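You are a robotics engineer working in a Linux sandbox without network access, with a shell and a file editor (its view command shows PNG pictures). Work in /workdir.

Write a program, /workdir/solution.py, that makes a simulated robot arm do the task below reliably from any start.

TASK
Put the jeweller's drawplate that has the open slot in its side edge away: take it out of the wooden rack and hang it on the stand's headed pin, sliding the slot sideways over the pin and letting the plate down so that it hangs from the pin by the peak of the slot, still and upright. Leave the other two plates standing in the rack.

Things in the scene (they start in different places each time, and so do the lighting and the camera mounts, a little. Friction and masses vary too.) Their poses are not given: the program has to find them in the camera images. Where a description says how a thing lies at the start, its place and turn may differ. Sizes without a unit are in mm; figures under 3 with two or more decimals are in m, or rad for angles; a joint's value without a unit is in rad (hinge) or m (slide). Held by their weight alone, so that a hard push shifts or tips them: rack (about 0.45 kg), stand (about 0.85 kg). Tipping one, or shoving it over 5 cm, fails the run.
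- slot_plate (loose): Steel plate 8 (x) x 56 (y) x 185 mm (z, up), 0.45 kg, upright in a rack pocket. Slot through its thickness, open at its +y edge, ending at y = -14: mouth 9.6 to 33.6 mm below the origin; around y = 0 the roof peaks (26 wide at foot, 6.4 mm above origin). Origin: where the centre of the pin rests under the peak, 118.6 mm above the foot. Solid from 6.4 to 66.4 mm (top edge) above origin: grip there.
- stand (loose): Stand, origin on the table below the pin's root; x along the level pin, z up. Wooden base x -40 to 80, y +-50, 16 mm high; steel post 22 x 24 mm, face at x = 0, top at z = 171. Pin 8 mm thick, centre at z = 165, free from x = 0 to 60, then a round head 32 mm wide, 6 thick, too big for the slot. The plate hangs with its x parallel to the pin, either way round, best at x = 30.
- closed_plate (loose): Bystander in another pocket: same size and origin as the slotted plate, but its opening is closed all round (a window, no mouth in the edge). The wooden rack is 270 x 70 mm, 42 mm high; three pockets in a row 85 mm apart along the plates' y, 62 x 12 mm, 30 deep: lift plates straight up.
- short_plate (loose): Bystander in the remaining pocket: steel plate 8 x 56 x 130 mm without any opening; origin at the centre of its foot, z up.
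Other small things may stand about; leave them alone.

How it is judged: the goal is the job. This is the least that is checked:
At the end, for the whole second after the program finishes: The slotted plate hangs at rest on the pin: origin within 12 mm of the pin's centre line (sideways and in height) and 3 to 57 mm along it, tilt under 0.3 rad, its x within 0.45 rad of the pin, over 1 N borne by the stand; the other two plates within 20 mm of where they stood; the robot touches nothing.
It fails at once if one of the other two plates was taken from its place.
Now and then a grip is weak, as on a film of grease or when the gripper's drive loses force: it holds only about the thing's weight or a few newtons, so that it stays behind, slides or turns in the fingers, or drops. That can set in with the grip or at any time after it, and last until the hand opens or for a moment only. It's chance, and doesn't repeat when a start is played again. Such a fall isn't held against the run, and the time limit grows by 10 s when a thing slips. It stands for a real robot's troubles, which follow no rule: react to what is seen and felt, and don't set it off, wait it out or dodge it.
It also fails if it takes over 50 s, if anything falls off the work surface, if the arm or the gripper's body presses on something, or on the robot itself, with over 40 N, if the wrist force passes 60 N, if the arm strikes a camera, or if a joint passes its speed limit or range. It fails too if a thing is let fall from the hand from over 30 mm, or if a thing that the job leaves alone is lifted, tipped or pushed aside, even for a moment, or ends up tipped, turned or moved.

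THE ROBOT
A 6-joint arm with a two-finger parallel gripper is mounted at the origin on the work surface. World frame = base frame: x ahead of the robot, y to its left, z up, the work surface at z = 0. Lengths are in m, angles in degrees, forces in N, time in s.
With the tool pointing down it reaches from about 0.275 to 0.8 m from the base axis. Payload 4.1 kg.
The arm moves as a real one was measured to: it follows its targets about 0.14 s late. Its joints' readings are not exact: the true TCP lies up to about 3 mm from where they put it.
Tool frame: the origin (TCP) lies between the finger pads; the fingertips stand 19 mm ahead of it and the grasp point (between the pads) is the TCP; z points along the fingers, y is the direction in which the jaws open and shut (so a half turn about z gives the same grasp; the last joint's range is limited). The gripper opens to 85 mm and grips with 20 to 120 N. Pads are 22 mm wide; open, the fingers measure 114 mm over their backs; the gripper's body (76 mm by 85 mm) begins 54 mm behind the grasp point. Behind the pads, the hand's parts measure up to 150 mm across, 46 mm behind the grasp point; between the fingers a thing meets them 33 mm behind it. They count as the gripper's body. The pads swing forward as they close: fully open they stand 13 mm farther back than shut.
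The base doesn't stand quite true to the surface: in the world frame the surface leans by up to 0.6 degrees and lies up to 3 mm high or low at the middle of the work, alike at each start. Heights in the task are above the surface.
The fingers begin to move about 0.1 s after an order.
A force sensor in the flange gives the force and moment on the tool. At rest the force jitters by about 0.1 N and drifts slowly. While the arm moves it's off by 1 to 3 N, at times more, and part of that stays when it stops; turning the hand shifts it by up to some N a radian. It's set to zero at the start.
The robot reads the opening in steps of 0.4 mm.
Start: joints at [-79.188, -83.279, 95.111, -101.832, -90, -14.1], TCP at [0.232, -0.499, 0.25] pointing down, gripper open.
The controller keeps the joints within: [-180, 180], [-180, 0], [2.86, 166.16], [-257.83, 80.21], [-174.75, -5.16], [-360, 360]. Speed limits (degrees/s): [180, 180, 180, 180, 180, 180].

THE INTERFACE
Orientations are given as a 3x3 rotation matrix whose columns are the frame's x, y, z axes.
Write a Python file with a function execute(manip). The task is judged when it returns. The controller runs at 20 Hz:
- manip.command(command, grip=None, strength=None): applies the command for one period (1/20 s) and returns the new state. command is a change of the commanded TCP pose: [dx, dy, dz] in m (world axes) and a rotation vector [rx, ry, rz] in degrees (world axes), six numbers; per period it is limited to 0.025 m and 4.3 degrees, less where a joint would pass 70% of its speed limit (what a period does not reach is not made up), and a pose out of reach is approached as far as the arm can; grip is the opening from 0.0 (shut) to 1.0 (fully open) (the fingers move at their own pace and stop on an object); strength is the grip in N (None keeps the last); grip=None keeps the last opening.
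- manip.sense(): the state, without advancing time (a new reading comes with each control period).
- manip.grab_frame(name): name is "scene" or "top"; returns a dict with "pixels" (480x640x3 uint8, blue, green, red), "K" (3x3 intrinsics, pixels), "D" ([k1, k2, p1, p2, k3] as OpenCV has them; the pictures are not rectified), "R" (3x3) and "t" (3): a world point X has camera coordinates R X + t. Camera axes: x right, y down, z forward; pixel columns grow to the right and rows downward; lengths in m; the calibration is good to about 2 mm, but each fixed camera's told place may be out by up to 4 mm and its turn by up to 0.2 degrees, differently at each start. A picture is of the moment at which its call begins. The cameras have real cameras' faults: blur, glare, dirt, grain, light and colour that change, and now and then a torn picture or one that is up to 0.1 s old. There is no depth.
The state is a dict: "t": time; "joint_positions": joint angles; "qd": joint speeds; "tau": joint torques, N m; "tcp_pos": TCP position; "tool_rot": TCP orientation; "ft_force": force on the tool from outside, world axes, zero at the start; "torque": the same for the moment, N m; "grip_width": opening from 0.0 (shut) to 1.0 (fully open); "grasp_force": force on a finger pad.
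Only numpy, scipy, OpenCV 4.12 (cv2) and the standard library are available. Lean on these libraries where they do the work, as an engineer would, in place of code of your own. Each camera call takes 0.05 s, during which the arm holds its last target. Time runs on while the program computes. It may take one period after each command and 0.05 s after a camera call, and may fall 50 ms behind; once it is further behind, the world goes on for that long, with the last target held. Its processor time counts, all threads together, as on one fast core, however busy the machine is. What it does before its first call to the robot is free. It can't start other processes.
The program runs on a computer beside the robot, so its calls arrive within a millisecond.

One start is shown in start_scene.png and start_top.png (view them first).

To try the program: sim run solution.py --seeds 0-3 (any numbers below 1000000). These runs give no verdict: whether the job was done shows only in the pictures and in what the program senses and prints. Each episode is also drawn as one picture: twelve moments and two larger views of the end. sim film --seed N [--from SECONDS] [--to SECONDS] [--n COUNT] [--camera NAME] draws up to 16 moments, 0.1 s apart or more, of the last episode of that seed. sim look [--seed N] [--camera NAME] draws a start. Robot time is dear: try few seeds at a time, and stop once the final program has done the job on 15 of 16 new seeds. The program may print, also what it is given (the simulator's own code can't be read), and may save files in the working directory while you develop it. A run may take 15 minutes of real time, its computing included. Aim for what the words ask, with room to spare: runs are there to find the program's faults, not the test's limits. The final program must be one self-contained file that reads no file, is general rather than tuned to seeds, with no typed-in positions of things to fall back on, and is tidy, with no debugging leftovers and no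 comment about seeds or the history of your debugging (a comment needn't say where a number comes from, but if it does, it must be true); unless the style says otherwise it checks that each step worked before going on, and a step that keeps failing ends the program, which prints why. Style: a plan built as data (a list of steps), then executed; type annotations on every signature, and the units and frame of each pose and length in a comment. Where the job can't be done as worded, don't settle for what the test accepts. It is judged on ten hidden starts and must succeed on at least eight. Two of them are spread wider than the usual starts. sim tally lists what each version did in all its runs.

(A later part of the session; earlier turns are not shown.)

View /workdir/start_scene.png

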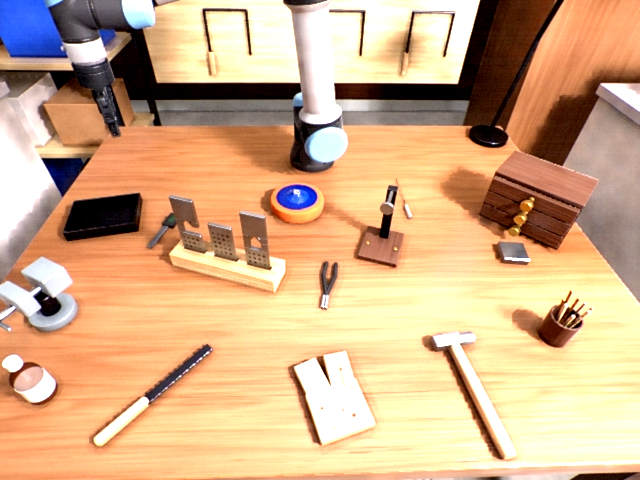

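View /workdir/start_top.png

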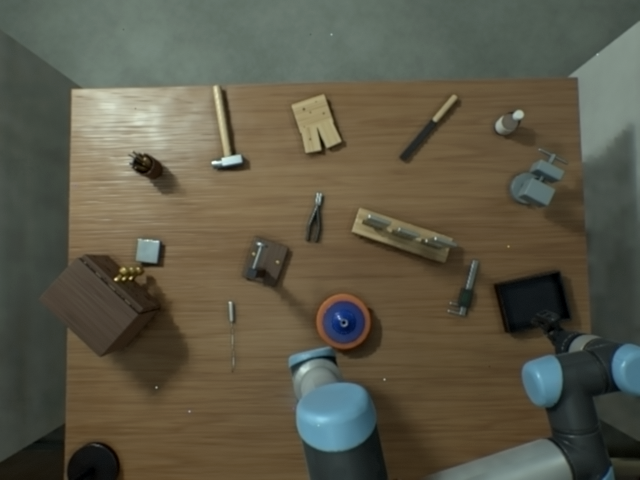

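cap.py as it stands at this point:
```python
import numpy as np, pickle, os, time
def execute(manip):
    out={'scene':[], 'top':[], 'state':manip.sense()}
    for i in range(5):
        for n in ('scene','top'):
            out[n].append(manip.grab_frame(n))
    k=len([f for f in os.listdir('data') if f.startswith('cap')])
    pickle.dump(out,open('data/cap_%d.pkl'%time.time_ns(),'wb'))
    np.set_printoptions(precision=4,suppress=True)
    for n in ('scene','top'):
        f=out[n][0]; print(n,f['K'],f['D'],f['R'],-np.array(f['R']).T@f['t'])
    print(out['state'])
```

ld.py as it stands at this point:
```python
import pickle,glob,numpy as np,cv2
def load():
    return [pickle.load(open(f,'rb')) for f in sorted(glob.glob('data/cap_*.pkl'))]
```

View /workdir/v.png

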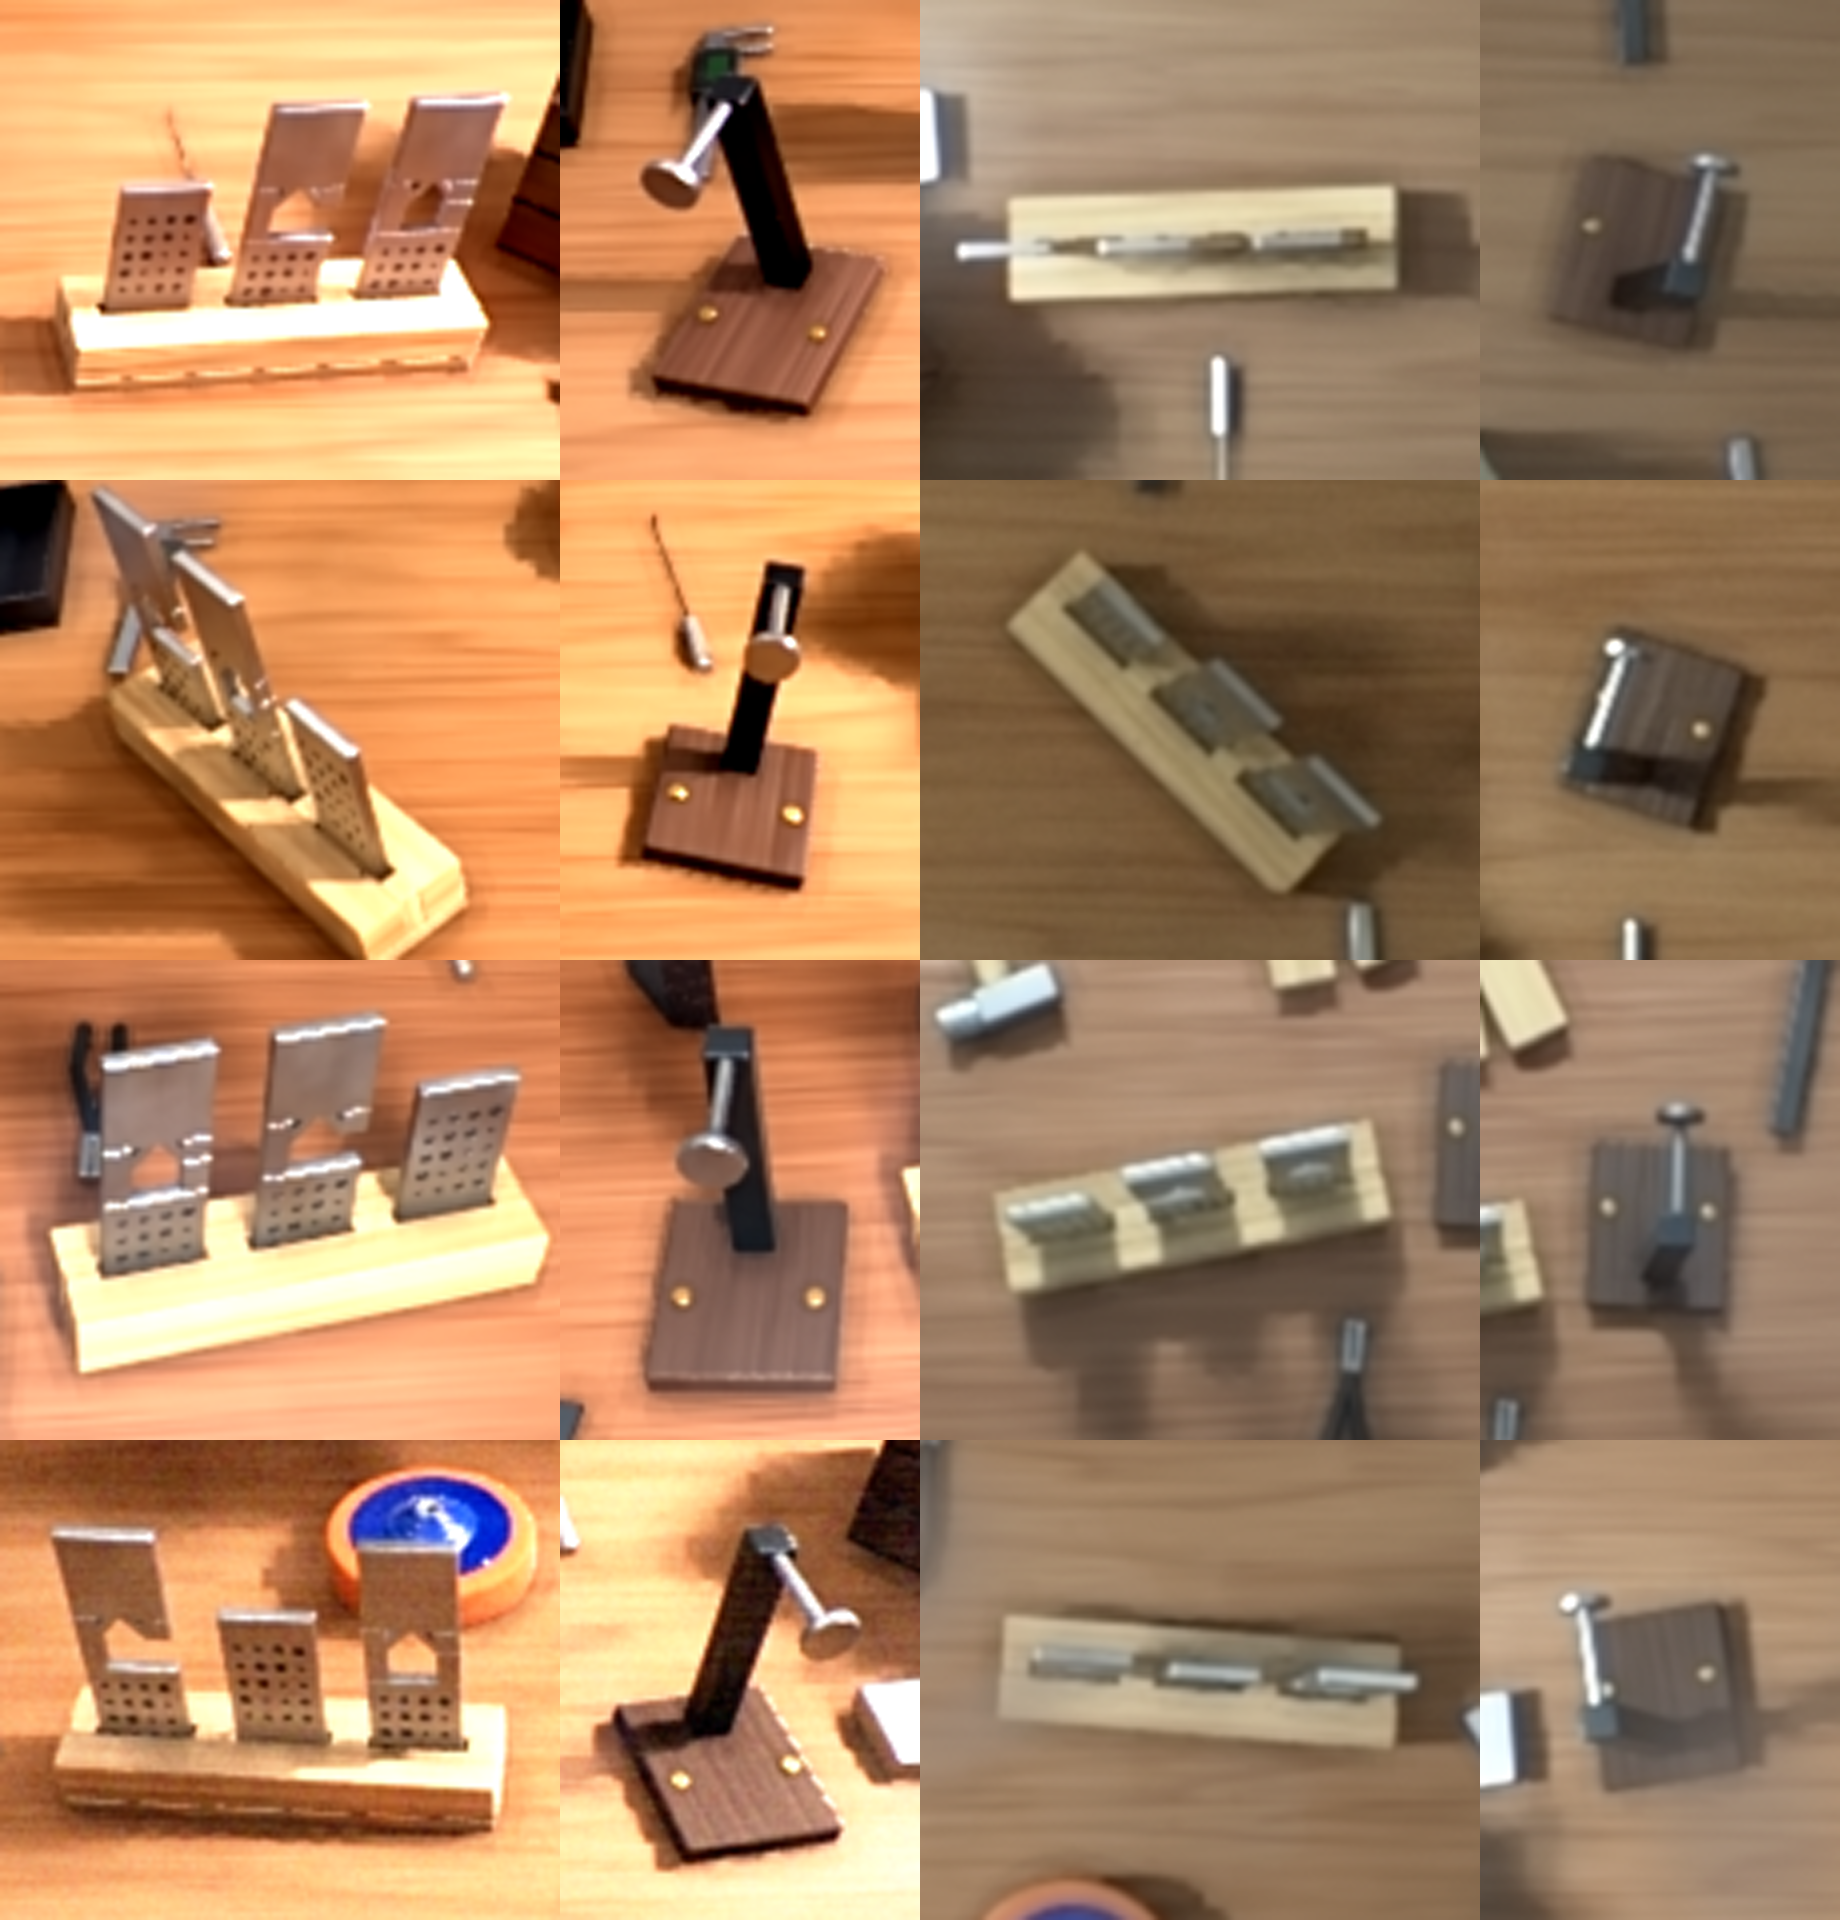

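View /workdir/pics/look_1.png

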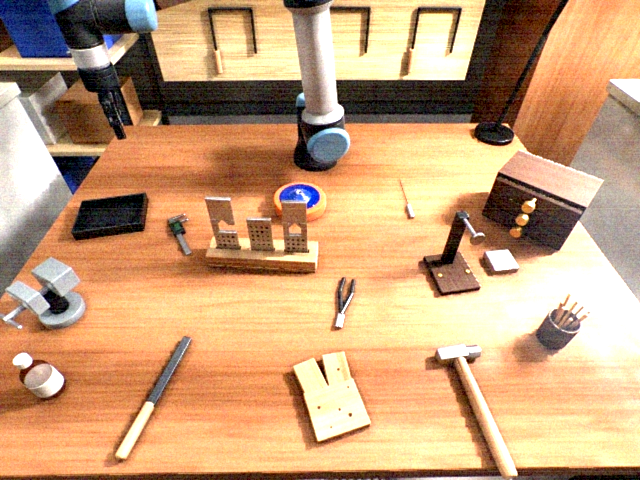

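```bash
cd /workdir; sed -i 's/^    for n in (.scene.,.top.):\n//' cap.py; cat > cap.py <<'E'
import numpy as np, pickle, time
def execute(manip):
    out={'scene':[], 'top':[], 'state':manip.sense()}
    for i in range(5):
        for n in ('scene','top'):
            out[n].append(manip.grab_frame(n))
    name='data/cap_%d.pkl'%time.time_ns()
    pickle.dump(out,open(name,'wb'))
    print(name)
E
sim run cap.py --seeds 4-27 > log; python3 - <<'E'
import re,os,glob
fs=sorted(glob.glob('data/cap_*'))[:4]
for f,s in zip(fs,(3,2,1,0)): os.rename(f,'data/s%03d.pkl'%s)
for s,f in re.findall(r'seed (\d+):.*?(data/cap_\d+.pkl)',open('log').read(),re.S): os.rename(f,'data/s%03d.pkl'%int(s))
E
sed -i 's/cap_\*/s[0-9]*/' ld.py; ls data
python3 -c "
from ld import *
C=load()
for k in range(2):
  for n,sl in (('scene',np.s_[130:370,100:560]),('top',np.s_[110:350,120:580])):
    T=[c[n][0]['pixels'][sl] for c in C[4:]]
    cv2.imwrite(n+'.png',np.vstack([np.hstack(T[i:i+4]) for i in range(0,24,4)]))
"
```

View /workdir/scene.png

View /workdir/top.png

```text
s000.pkl
s001.pkl
s002.pkl
s003.pkl
s004.pkl
s005.pkl
s006.pkl
s007.pkl
s008.pkl
s009.pkl
s010.pkl
s011.pkl
s012.pkl
s013.pkl
s014.pkl
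s015.pkl
s016.pkl
s017.pkl
s018.pkl
s019.pkl
s020.pkl
s021.pkl
s022.pkl
s023.pkl
s024.pkl
s025.pkl
s026.pkl
s027.pkl
```

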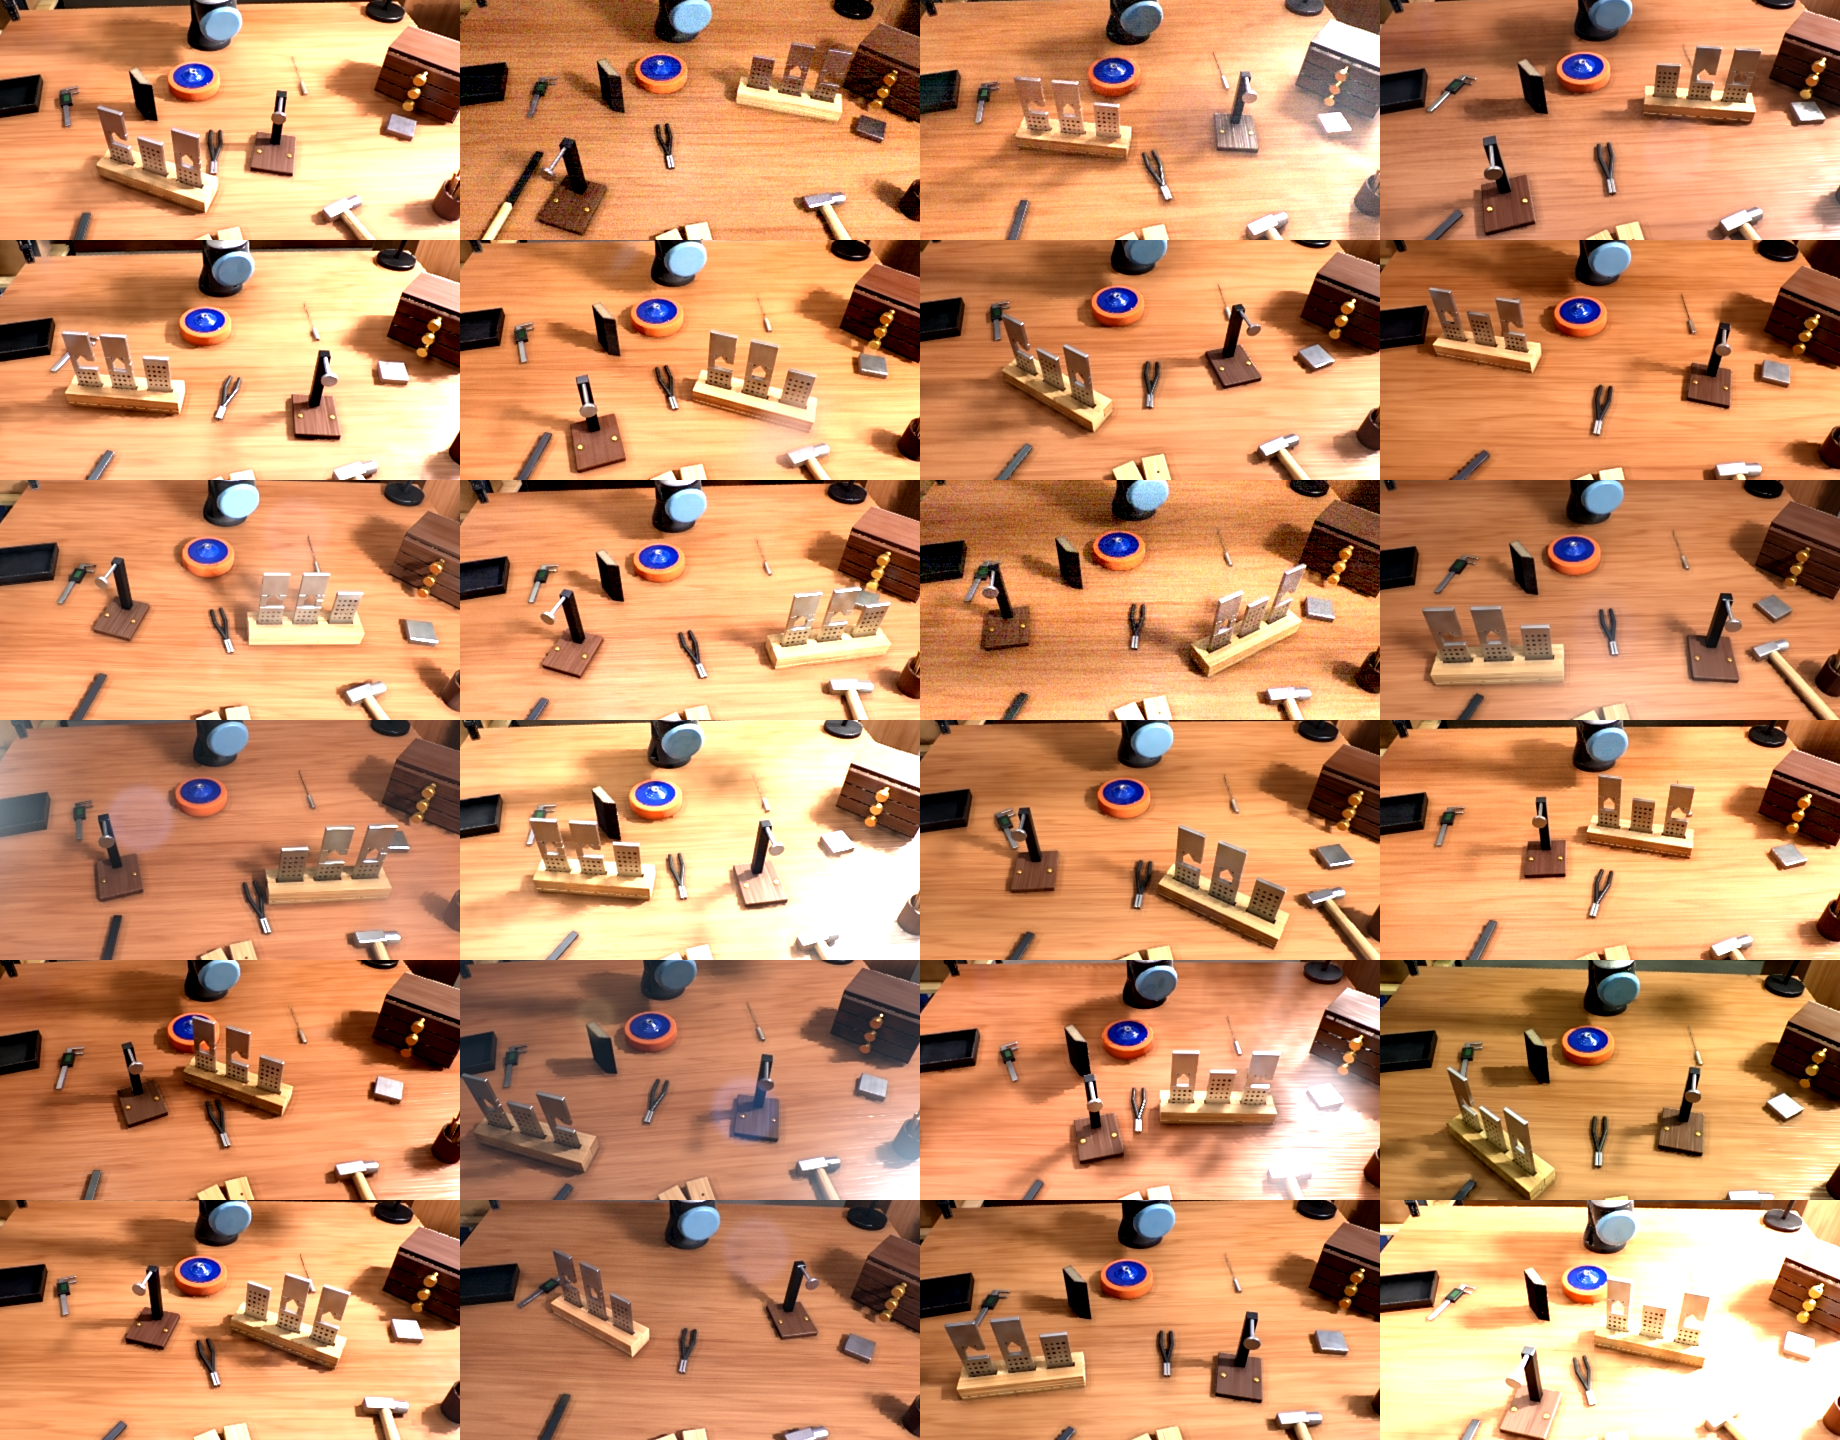

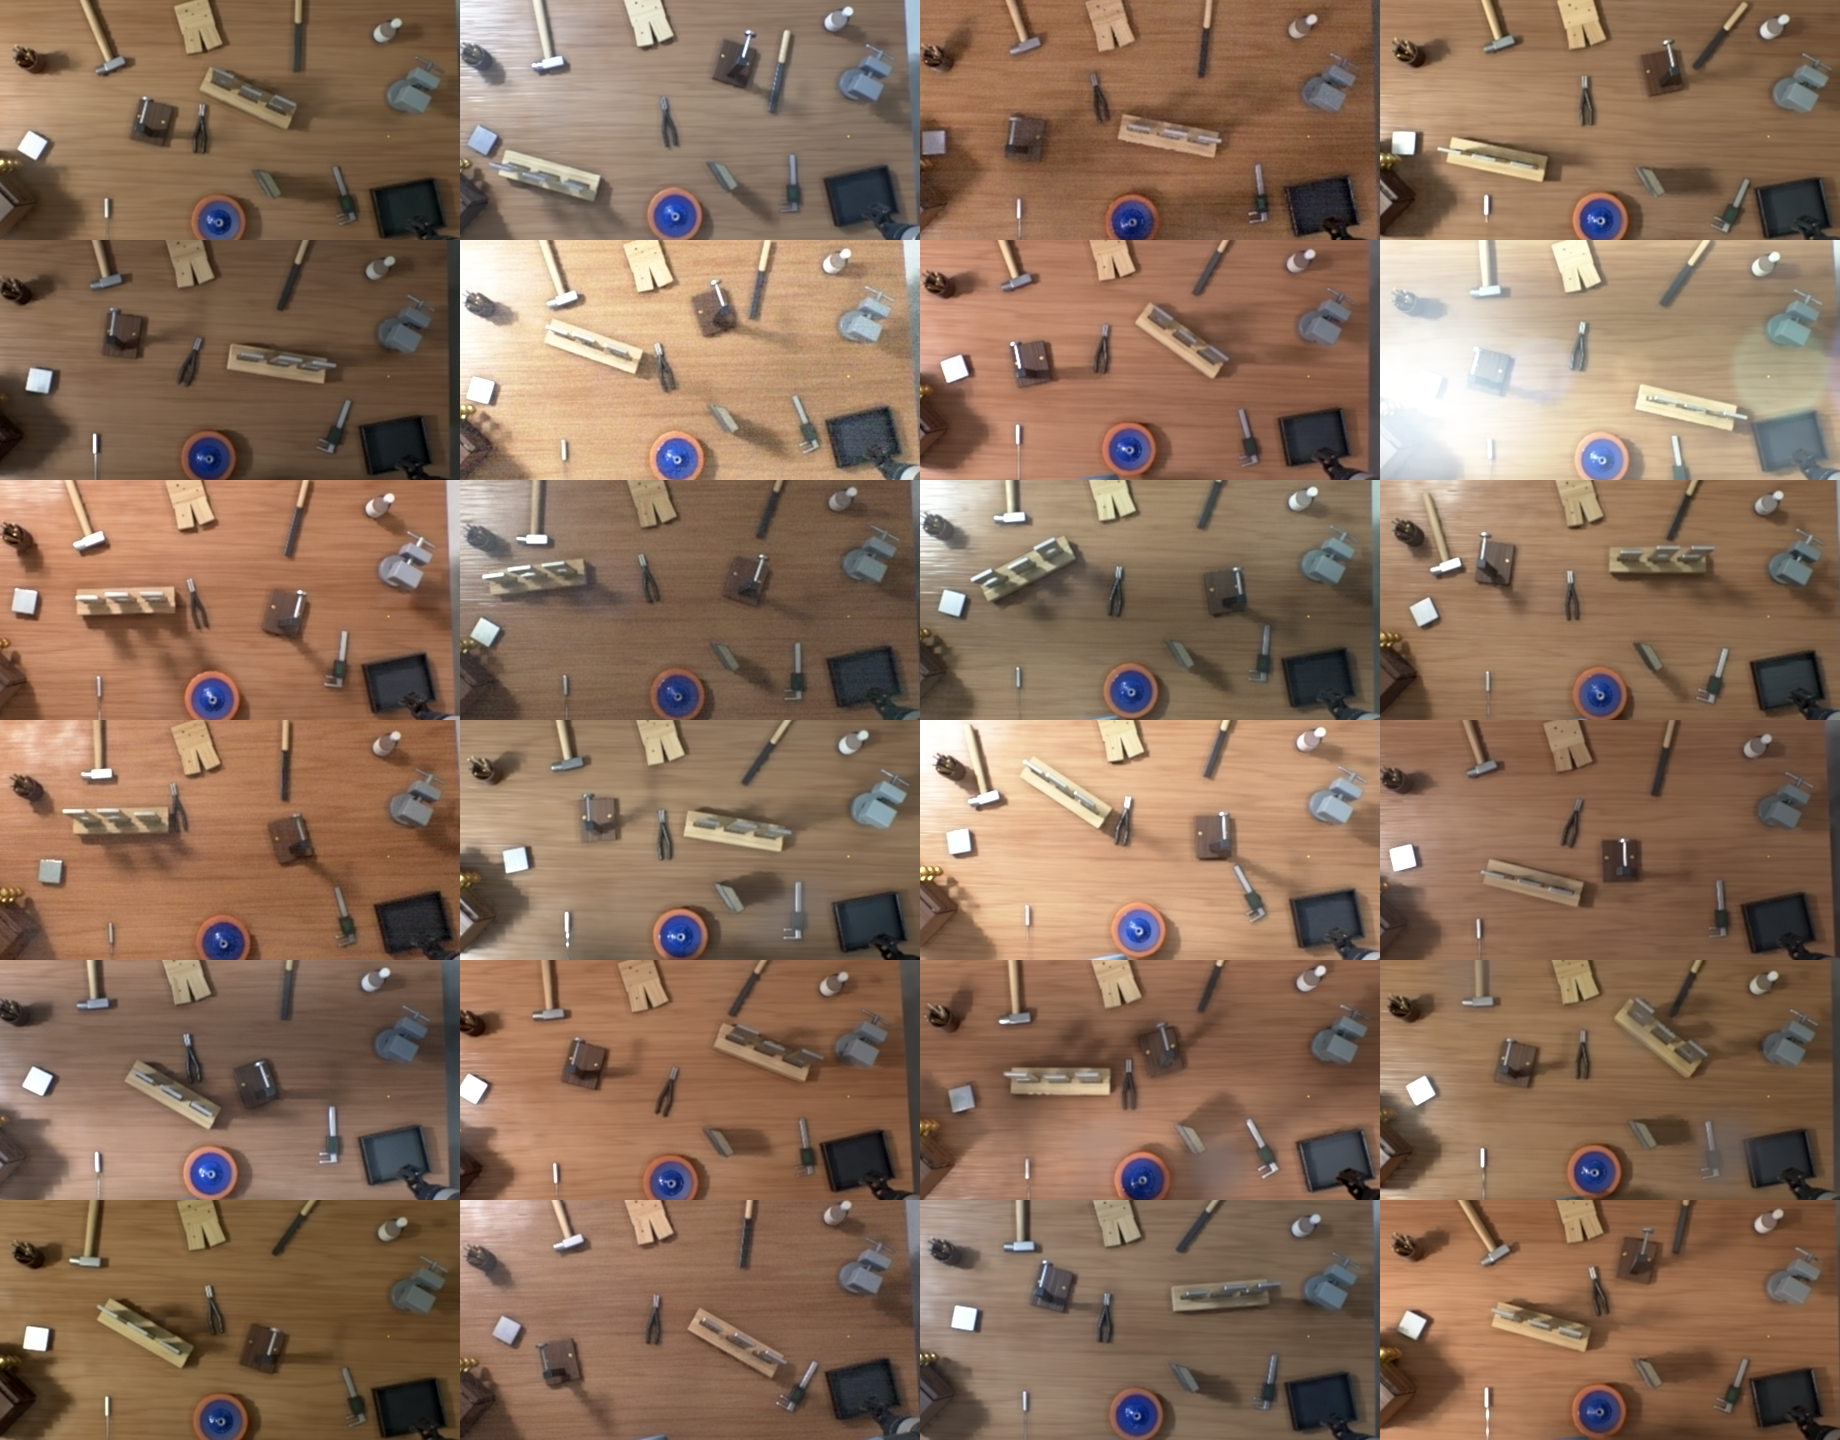

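```bash
cd /workdir; cat > vis.py <<'E'
from __future__ import annotations

import itertools
from dataclasses import dataclass, field
from typing import Any, Callable, Sequence

import cv2
import numpy as np
from scipy import ndimage
from scipy.spatial.transform import Rotation

cv2.setNumThreads(1)

Array = np.ndarray
MM = 1e-3  # m


# ---------------------------------------------------------------- geometry
def pose(x: float = 0.0, y: float = 0.0, z: float = 0.0, yaw: float = 0.0,
         roll: float = 0.0, pitch: float = 0.0) -> Array:
    """4x4 pose from a shift (m) and turns (rad) about z, x and y of the parent frame."""
    out = np.eye(4)
    out[:3, :3] = Rotation.from_euler("ZYX", [yaw, pitch, roll]).as_matrix()
    out[:3, 3] = x, y, z
    return out


def apply(frame: Array, points: Array) -> Array:
    """Points (m) given in `frame`, expressed in its parent."""
    return points @ frame[:3, :3].T + frame[:3, 3]


def yaw_of(frame: Array) -> float:
    """Heading (rad) of a frame's x axis about its parent's z."""
    return float(np.arctan2(frame[1, 0], frame[0, 0]))


class Prism:
    """An outline in the (y, z) plane drawn out from x0 to x1; m, in its thing's frame."""

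    CELL = 0.25 * MM  # m, raster of the outline

    def __init__(self, x0: float, x1: float, outline: Array, is_round: bool = False) -> None:
        self.outline = outline
        self.is_round = is_round
        self.low = np.r_[x0, outline.min(0)]
        self.high = np.r_[x1, outline.max(0)]
        cells = np.round((outline - self.low[1:]) / self.CELL).astype(np.int32)
        self.mask = np.zeros(cells.max(0)[::-1] + 1, np.uint8)
        cv2.fillPoly(self.mask, [cells], 1)

    def hit(self, start: Array, ray: Array, steps: int = 24) -> Array:
        """Distance (m) at which each ray (start, unit direction) first is inside; inf if never."""
        safe = np.where(np.abs(ray) < 1e-9, 1e-9, ray)
        a, b = (self.low - start) / safe, (self.high - start) / safe
        near = np.maximum(np.minimum(a, b).max(1), 0.0)
        far = np.maximum(a, b).min(1)
        out = np.full(len(ray), np.inf)
        k = np.flatnonzero(far > near)
        dist = near[k, None] + (far - near)[k, None] * np.linspace(0.001, 0.999, steps)
        yz = start[k, None, 1:] + dist[..., None] * ray[k, None, 1:]
        cell = np.round((yz - self.low[1:]) / self.CELL).astype(int)
        inside = self.mask[cell[..., 1], cell[..., 0]] > 0
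        out[k] = np.where(inside, dist, np.inf).min(1, initial=np.inf)
        return out

    def edges(self, eye: Array) -> list[tuple[Array, Array]]:
        """End points (m) of the edges that can show from `eye` (m, same frame)."""
        caps = [np.c_[np.full(len(self.outline), x), self.outline] for x in (self.low[0], self.high[0])]
        lines = [pair for cap in caps for pair in zip(cap, np.roll(cap, -1, 0))]
        corners = range(len(self.outline))
        if self.is_round:
            sight = eye[1:] - self.outline.mean(0)
            across = self.outline @ np.array([-sight[1], sight[0]])
            corners = (across.argmin(), across.argmax())
        return lines + [(caps[0][i], caps[1][i]) for i in corners]


def box(x0: float, x1: float, y0: float, y1: float, z0: float, z1: float) -> Prism:
    """Box between the given bounds (mm, in its thing's frame)."""
    return Prism(x0 * MM, x1 * MM, np.array([(y0, z0), (y1, z0), (y1, z1), (y0, z1)]) * MM)


def rod(x0: float, x1: float, z: float, radius: float) -> Prism:
    """Cylinder along x at height z (mm, in its thing's frame)."""
    turn = np.linspace(0, 2 * np.pi, 16, endpoint=False)
    return Prism(x0 * MM, x1 * MM, np.c_[radius * np.cos(turn), z + radius * np.sin(turn)] * MM, True)


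def sheet(outline: Sequence[tuple[float, float]], y: float = 0.0, z: float = 0.0, side: int = 1) -> Prism:
    """Plate with the outline (mm, plate frame), mirrored if side < 0, its origin moved to y, z (m)."""
    return Prism(-4 * MM, 4 * MM, np.array(outline) * (side, 1) * MM + (y, z))


SLOTTED = [(28, 66.4), (-28, 66.4), (-28, -118.6), (28, -118.6), (28, -33.6), (-14, -33.6),
           (-14, -9.6), (-13, -9.6), (0, 6.4), (13, -9.6), (28, -9.6)]
TALL = SLOTTED[:4]
SHORT = [(28, 11.4), (-28, 11.4), (-28, -118.6), (28, -118.6)]
POCKETS = (-0.085, 0.0, 0.085)
RACKED_Z = 0.1306
RACK_BLOCK = box(-35, 35, -135, 135, 0, 42)
STAND = [box(-40, 80, -50, 50, 0, 16), box(-22, 0, -12, 12, 16, 171), rod(0, 60, 165, 4), rod(60, 66, 165, 16)]


def rack_model(short: int) -> list[Prism]:
    return [RACK_BLOCK] + [sheet(SHORT if i == short else TALL, y, RACKED_Z) for i, y in enumerate(POCKETS)]


# ---------------------------------------------------------------- vision
class View:
    """A calibrated picture: the median of a few frames from one camera."""

    def __init__(self, frames: list[dict[str, Any]]) -> None:
        self.K, self.D, self.R, self.t = (np.asarray(frames[0][key], float) for key in "KDRt")
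        self.eye = -self.R.T @ self.t  # m, world
        stack = np.stack([f["pixels"] for f in frames])
        self.bgr = np.median(stack, axis=0).astype(np.float32)
        self.lab = cv2.cvtColor(self.bgr / 255, cv2.COLOR_BGR2Lab)
        smooth = cv2.GaussianBlur(self.lab, (0, 0), 0.6)
        gx, gy = (cv2.Scharr(smooth, cv2.CV_32F, *d, scale=1 / 32) for d in ((1, 0), (0, 1)))
        usual = cv2.GaussianBlur(np.sqrt((gx ** 2 + gy ** 2).sum(2)), (0, 0), 8)[..., None] + 0.4
        self.gx, self.gy = gx / usual, gy / usual

    def project(self, points: Array) -> Array:
        """Pixels of world points (m)."""
        cam = points @ self.R.T + self.t
        x, y = cam[..., 0] / cam[..., 2], cam[..., 1] / cam[..., 2]
        k1, k2, p1, p2, k3 = self.D
        r2 = x * x + y * y
        gain = 1 + r2 * (k1 + r2 * (k2 + r2 * k3))
        u = x * gain + 2 * p1 * x * y + p2 * (r2 + 2 * x * x)
        v = y * gain + 2 * p2 * x * y + p1 * (r2 + 2 * y * y)
        return np.stack([self.K[0, 0] * u + self.K[0, 2], self.K[1, 1] * v + self.K[1, 2]], -1)


def sample(image: Array, pixels: Array) -> Array:
    """Image values at an (n, m, 2) array of pixels; zero outside the picture."""
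    return cv2.remap(image, pixels.astype(np.float32), None, cv2.INTER_LINEAR)


def visible_pieces(view: View, model: list[Prism], frame: Array,
                   others: Sequence[tuple[list[Prism], Array]] = ()) -> Array:
    """Short visible pieces of the model's edges: (n, 2, 3) end points, m, model frame."""
    eye = apply(np.linalg.inv(frame), view.eye)
    pieces = []
    for a, b in (edge for prism in model for edge in prism.edges(eye)):
        knots = np.linspace(a, b, max(1, round(np.linalg.norm(b - a) / (14 * MM))) + 1)
        pieces.append(np.stack([knots[:-1], knots[1:]], 1))
    pieces = np.concatenate(pieces)
    middle = apply(frame, pieces.mean(1))
    ray = view.eye - middle
    ray /= np.linalg.norm(ray, axis=1, keepdims=True)
    seen = np.ones(len(pieces), bool)
    for prisms, place in ((model, frame), *others):
        start = apply(np.linalg.inv(place), middle + 1.5 * MM * ray)
        for prism in prisms:
            seen &= np.isinf(prism.hit(start, ray @ place[:3, :3]))
    return pieces[seen]


@dataclass
class Fit:
    frame: Array  # pose of the model, m, world
    score: float  # mean edge evidence along the model's edges, 0 to 1


def fit_edges(view: View, model: list[Prism], frame: Array, spans: dict[str, float],
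              others: Sequence[tuple[list[Prism], Array]] = (), rounds: int = 2, cells: int = 11) -> Fit:
    """Shift and turn a model within +-spans (arguments of pose(); m, rad; model frame) onto the picture's edges."""
    pieces = visible_pieces(view, model, frame, others)
    names, span = list(spans), np.array(list(spans.values()))
    grid = np.array(list(itertools.product(np.linspace(-1, 1, cells), repeat=len(names))))
    score = 0.0
    for _ in range(rounds):
        ends = view.project(apply(frame, pieces))
        along = ends[:, 1] - ends[:, 0]
        length = np.linalg.norm(along, axis=1) + 1e-6
        normal = along[:, ::-1] * (1, -1) / length[:, None]
        moved = [view.project(apply(frame @ pose(**{name: 1e-4}), pieces)) for name in names]
        slope = np.array([((m - ends).mean(1) * normal).sum(1) / 1e-4 for m in moved])  # px per m or rad
        reach = np.ceil(1.3 * (span @ np.abs(slope)).max()) + 1
        offsets = np.arange(-reach, reach + 0.1, 0.25)
        spots = ends[:, None, 0] + np.linspace(0.125, 0.875, 4)[:, None] * along[:, None]
        pixels = (spots[:, :, None] + offsets[:, None] * normal[:, None, None]).reshape(-1, len(offsets), 2)
        gx, gy = (sample(g, pixels).reshape(len(ends), 4, -1, 3).mean(1) for g in (view.gx, view.gy))
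        nx, ny = normal[:, 0, None, None], normal[:, 1, None, None]
        across = np.linalg.norm(gx * nx + gy * ny, axis=2) - np.linalg.norm(gx * ny - gy * nx, axis=2)
        across = np.maximum(across, 0)
        evidence = ndimage.gaussian_filter1d(across / (across + 2.0), 1.5, axis=1)
        best = np.zeros(len(names))
        for zoom in (1.0, 0.25):
            trials = best + grid * span * zoom
            index = np.round((trials @ slope + reach) * 4).astype(int)
            scores = evidence[np.arange(len(ends)), index] @ length / length.sum()
            best, score = trials[scores.argmax()], float(scores.max())
        frame = frame @ pose(**dict(zip(names, best)))
        span = span * 0.35
    return Fit(frame, score)


WORK_X, WORK_Y = (0.20, 0.95), (-0.62, 0.62)  # m, world: the part of the table that is searched


def find_rectangles(views: Sequence[View], size: tuple[float, float], height: float, count: int) -> list[Array]:
    """Likeliest centres (poses on the table, world) of a level rectangle of size (x, y; m) at a height (m)."""
    cell = 3 * MM
    xs, ys = np.arange(*WORK_X, cell), np.arange(*WORK_Y, cell)
    plane = np.stack(np.broadcast_arrays(xs[None], ys[:, None], height), -1)
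    fields = np.zeros((2, len(ys), len(xs)), np.float32)
    for view in views:
        flat = cv2.GaussianBlur(sample(view.lab, view.project(plane)), (0, 0), 0.8)
        gx, gy = (cv2.Scharr(flat, cv2.CV_32F, *d, scale=1 / 32) for d in ((1, 0), (0, 1)))
        power = (gx * gx + gy * gy).sum(2)
        usual = cv2.GaussianBlur(np.sqrt(power), (0, 0), 8) + 0.4
        fields += np.array([(gx * gx - gy * gy).sum(2), 2 * (gx * gy).sum(2)]) / (power + (1.5 * usual) ** 2)
    fields = [cv2.GaussianBlur(f, (0, 0), 1.0) for f in fields]
    radius = int(np.hypot(*size) / 2 / cell) + 2
    corners = np.array([(1, -1, 0), (1, 1, 0), (-1, 1, 0), (-1, -1, 0)]) * (*size, 0) / 2
    yaws = np.radians(np.arange(-90, 90, 3.0))
    scores = []
    for yaw in yaws:
        points = np.round((apply(pose(yaw=yaw), corners)[:, :2] / cell + radius) * 16).astype(int)
        sides = np.zeros((2, 2 * radius + 1, 2 * radius + 1), np.uint8)
        for i in range(4):
            cv2.line(sides[i % 2], points[i], points[(i + 1) % 4], 255, 1, cv2.LINE_AA, 4)
        kernel = (sides[0].astype(np.float32) - sides[1]) / sides.sum()
        aligned = fields[0] * np.float32(np.cos(2 * yaw)) + fields[1] * np.float32(np.sin(2 * yaw))
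        scores.append(cv2.filter2D(aligned, -1, kernel, borderType=cv2.BORDER_CONSTANT))
    scores = np.array(scores)
    found = []
    for _ in range(count):
        k, j, i = np.unravel_index(scores.argmax(), scores.shape)
        found.append(pose(xs[i], ys[j], 0.0, yaws[k]))
        scores[np.arange(k - 5, k + 6) % len(yaws), max(j - 5, 0):j + 6, max(i - 5, 0):i + 6] = -1
    return found


ON_TABLE = {"x": 10 * MM, "y": 10 * MM, "yaw": 0.07}


def best_match(views, options):
    rough = [[fit_edges(v, model, frame, ON_TABLE, rounds=1, cells=7) for v in views] for model, frame in options]
    total = [sum(f.score for f in fits) for fits in rough]
    k = int(np.argmax(total))
    return k, [fit_edges(v, options[k][0], options[k][1], ON_TABLE) for v in views], sorted(total)[::-1]


def find_rack(views):
    options = [(rack_model(s), f) for f in find_rectangles(views, (0.07, 0.27), 0.042, 5) for s in range(3)]
    k, fits, tot = best_match(views, options)
    return k % 3, fits, k, tot


def find_stand(views):
    options = [(STAND, f @ pose(yaw=t) @ pose(x=-0.02)) for f in find_rectangles(views, (0.12, 0.10), 0.016, 12) for t in (0, np.pi)]
    k, fits, tot = best_match(views, options)
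    return fits, k, tot
E
cat > t1.py <<'E'
from ld import *; from vis import *; import time,pickle
C=load(); T=[]; res=[]
def crop(v,model,fr,c,w,h,s=3):
    c=v.project(apply(fr,np.array(c))); o=np.round(c-(w,h))
    M=np.array([[s,0,-o[0]*s],[0,s,-o[1]*s]],float)
    im=cv2.warpAffine(v.bgr.astype(np.uint8),M,(2*w*s,2*h*s),flags=cv2.INTER_CUBIC)
    for a,b in (v.project(apply(fr,visible_pieces(v,model,fr)))-o)*s:
        cv2.line(im,np.round(a*16).astype(int),np.round(b*16).astype(int),(0,255,0),1,cv2.LINE_AA,4)
    return im
for i,c in enumerate(C):
    t=time.time(); V=[View(c['scene']),View(c['top'])]; t1=time.time()
    sh,rf,k,tot=find_rack(V); t2=time.time(); sf,k2,tot2=find_stand(V); t3=time.time()
    res.append((sh,rf,sf))
    def d(f): return '(%.3f %.3f %5.1f) d(%4.1f %4.1f %4.1f) sc %.2f %.2f'%(*f[1].frame[:2,3],np.degrees(yaw_of(f[1].frame)),*(f[0].frame-f[1].frame)[:2,3]*1e3,np.degrees(yaw_of(f[0].frame)-yaw_of(f[1].frame)),f[0].score,f[1].score)
    print('%2d'%i,sh,k,d(rf),'%.2f %.2f'%tuple(tot[:2]),'|',k2,d(sf),'%.2f %.2f'%tuple(tot2[:2]),'t %.1f %.1f %.1f'%(t1-t,t2-t1,t3-t2))
    T.append(np.hstack([crop(V[0],rack_model(sh),rf[0].frame,(0,0,.09),75,55,2),crop(V[1],rack_model(sh),rf[1].frame,(0,0,.09),70,55,2),crop(V[0],STAND,sf[0].frame,(.02,0,.08),40,55,2),crop(V[1],STAND,sf[1].frame,(.02,0,.08),40,55,2)]))
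pickle.dump(res,open('res.pkl','wb'))
for k in range(2): cv2.imwrite('v%d.png'%k,np.vstack([np.hstack(T[i:i+2]) for i in range(14*k,14*k+14,2)]))
E
OMP_NUM_THREADS=1 python3 t1.py
```

View /workdir/v0.png

```text
 0 1 1 (0.467 -0.134  -5.1) d(-14.3 -3.6 -0.1) sc 0.36 0.44 0.78 0.70 | 10 (0.503 0.327  10.0) d(-12.7 -0.7 -0.5) sc 0.34 0.31 0.63 0.59 t 0.4 1.9 2.0
 1 2 2 (0.571 0.117  10.2) d( 1.3 -6.9 -0.1) sc 0.40 0.42 0.82 0.73 | 4 (0.593 -0.107  -2.8) d( 2.5 -5.8 -1.0) sc 0.41 0.28 0.68 0.59 t 0.1 1.9 2.0
 2 2 2 (0.537 -0.283 -44.8) d(-6.9  3.0  0.3) sc 0.33 0.37 0.68 0.58 | 4 (0.435 0.270 -16.8) d(-6.9 -0.2 -1.5) sc 0.41 0.29 0.69 0.58 t 0.1 1.8 2.0
 3 0 0 (0.395 0.278   3.3) d(-0.8 -0.6 -0.7) sc 0.37 0.45 0.82 0.75 | 8 (0.504 -0.306 -12.0) d(-1.9  2.6 -1.8) sc 0.37 0.30 0.65 0.56 t 0.1 1.8 2.3
 4 1 1 (0.601 -0.128 -23.8) d(-4.5  0.6 -0.1) sc 0.38 0.36 0.74 0.65 | 4 (0.509 0.155 -12.2) d(-4.2  0.2 -0.4) sc 0.41 0.29 0.70 0.58 t 0.1 1.6 1.9
 5 0 0 (0.370 0.296 -16.2) d(-3.2 -1.7 -1.2) sc 0.36 0.39 0.74 0.67 | 10 (0.661 -0.220 -18.0) d(-0.8 -2.9 -0.3) sc 0.35 0.30 0.64 0.56 t 0.1 1.9 2.0
 6 2 2 (0.490 -0.148 -10.1) d(-1.0  1.9 -0.6) sc 0.35 0.44 0.77 0.69 | 4 (0.457 0.257  -5.6) d( 1.1  1.3 -0.7) sc 0.37 0.30 0.66 0.56 t 0.1 1.7 2.1
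 7 0 0 (0.409 0.239  -9.6) d(-1.1  2.9 -0.6) sc 0.43 0.45 0.86 0.78 | 6 (0.650 -0.219  12.9) d(-3.0 -1.0  0.0) sc 0.42 0.32 0.74 0.55 t 0.2 1.8 2.1
 8 2 2 (0.520 -0.235  -7.4) d( 0.9 -0.1 -0.5) sc 0.38 0.43 0.79 0.69 | 12 (0.570 0.207  -3.6) d( 4.1 -0.9 -1.8) sc 0.38 0.27 0.66 0.54 t 0.1 1.7 2.0
 9 2 2 (0.580 0.180 -20.8) d(-10.4  0.2  0.2) sc 0.46 0.41 0.85 0.75 | 4 (0.653 -0.173  17.3) d(-6.6  0.8 -0.6) sc 0.40 0.29 0.67 0.56 t 0.2 1.8 2.0
10 1 1 (0.565 -0.188 -34.5) d(-2.1  3.4  0.3) sc 0.37 0.40 0.75 0.66 | 4 (0.467 0.236  14.7) d( 0.3  2.2 -0.9) sc 0.37 0.29 0.66 0.57 t 0.1 1.7 2.1
11 1 1 (0.393 -0.286 -13.2) d( 0.1 -2.8  0.2) sc 0.39 0.44 0.82 0.76 | 12 (0.480 0.282 -13.7) d( 0.3 -3.0 -1.1) sc 0.40 0.23 0.64 0.59 t 0.1 2.1 2.1
12 2 2 (0.525 0.195   1.9) d(-0.2 -2.2  1.1) sc 0.36 0.41 0.76 0.68 | 6 (0.474 -0.246 -17.0) d(-0.4 -2.8  1.7) sc 0.37 0.25 0.60 0.55 t 0.1 1.9 2.8
13 2 2 (0.593 0.346   6.5) d(-5.5 -1.9 -0.2) sc 0.32 0.36 0.67 0.59 | 12 (0.557 -0.239 -20.6) d(-6.6 -3.8  0.3) sc 0.40 0.24 0.62 0.55 t 0.2 2.0 2.6
14 1 1 (0.587 0.253  28.0) d(-2.0 -0.8 -0.3) sc 0.35 0.38 0.72 0.63 | 10 (0.516 -0.310   7.3) d(-0.1 -2.1  2.5) sc 0.36 0.30 0.65 0.54 t 0.2 2.3 2.7
15 2 2 (0.635 -0.205   0.4) d(-3.0 -2.5  0.5) sc 0.39 0.35 0.73 0.62 | 4 (0.604 0.264 -13.0) d(-2.4 -3.0  6.5) sc 0.38 0.29 0.66 0.52 t 0.2 2.3 2.7
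16 0 0 (0.601 0.231  -0.1) d( 2.5  4.7 -0.5) sc 0.35 0.38 0.71 0.62 | 4 (0.519 -0.255  14.4) d( 3.3  7.6  0.3) sc 0.39 0.28 0.65 0.52 t 0.2 2.3 2.6
17 2 2 (0.542 -0.188  -8.2) d( 4.8 -6.2 -0.6) sc 0.38 0.39 0.75 0.68 | 0 (0.812 0.024  17.8) d( 1.7 -4.8 -0.6) sc 0.28 0.27 0.54 0.54 t 0.1 2.0 2.2
18 2 2 (0.639 0.170 -32.1) d(-0.1 -0.3 -0.5) sc 0.47 0.38 0.85 0.74 | 6 (0.505 -0.254   4.0) d(-0.6  0.9 -0.2) sc 0.38 0.29 0.64 0.54 t 0.1 1.8 2.0
19 1 1 (0.415 0.116 -13.7) d(-5.8 -1.0 -0.2) sc 0.47 0.41 0.86 0.78 | 4 (0.459 -0.127   2.0) d(-9.7 -3.0 -0.1) sc 0.44 0.32 0.72 0.54 t 0.1 1.7 2.0
20 2 2 (0.473 0.052 -30.1) d(-0.1  1.2 -0.2) sc 0.38 0.42 0.80 0.72 | 14 (0.485 -0.189  18.5) d(-1.0 -1.7  1.2) sc 0.40 0.24 0.63 0.55 t 0.1 1.6 1.8
21 1 1 (0.614 -0.312 -22.2) d(-10.1 -5.8  0.4) sc 0.37 0.33 0.69 0.58 | 4 (0.569 0.202 -15.3) d(-9.2 -6.0  0.6) sc 0.36 0.30 0.65 0.56 t 0.1 2.1 2.7
22 1 1 (0.522 0.172  -1.3) d(-4.5  4.1 -0.3) sc 0.38 0.42 0.79 0.70 | 12 (0.581 -0.113  14.2) d(-2.8  3.9 -0.7) sc 0.38 0.22 0.60 0.57 t 0.2 2.2 2.0
23 1 1 (0.636 -0.229 -37.8) d(-5.7  4.6 -0.1) sc 0.37 0.37 0.71 0.58 | 4 (0.534 0.188 -10.7) d(-3.1  2.9  0.2) sc 0.39 0.28 0.66 0.55 t 0.1 1.8 1.9
24 0 0 (0.487 0.172 -28.3) d( 1.5 -4.3 -0.4) sc 0.41 0.42 0.82 0.75 | 4 (0.433 -0.151 -16.5) d( 1.3 -5.5  0.3) sc 0.40 0.31 0.68 0.55 t 0.1 1.7 1.9
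25 2 2 (0.439 -0.216 -31.4) d(-0.7 -3.3 -0.2) sc 0.36 0.42 0.76 0.69 | 4 (0.377 0.278   5.3) d( 4.1 -0.6  6.4) sc 0.37 0.27 0.64 0.58 t 0.1 1.7 2.6
26 2 2 (0.592 -0.279   5.5) d( 5.9  2.0  0.5) sc 0.41 0.38 0.78 0.70 | 4 (0.586 0.209 -13.8) d( 3.0  2.0  0.4) sc 0.41 0.27 0.67 0.53 t 0.2 1.9 1.9
27 1 1 (0.489 0.115 -14.2) d( 1.6  2.0 -0.8) sc 0.36 0.41 0.76 0.68 | 6 (0.671 -0.148 -11.8) d(-3.6  4.3  0.2) sc 0.37 0.29 0.64 0.56 t 0.1 1.7 2.2
```

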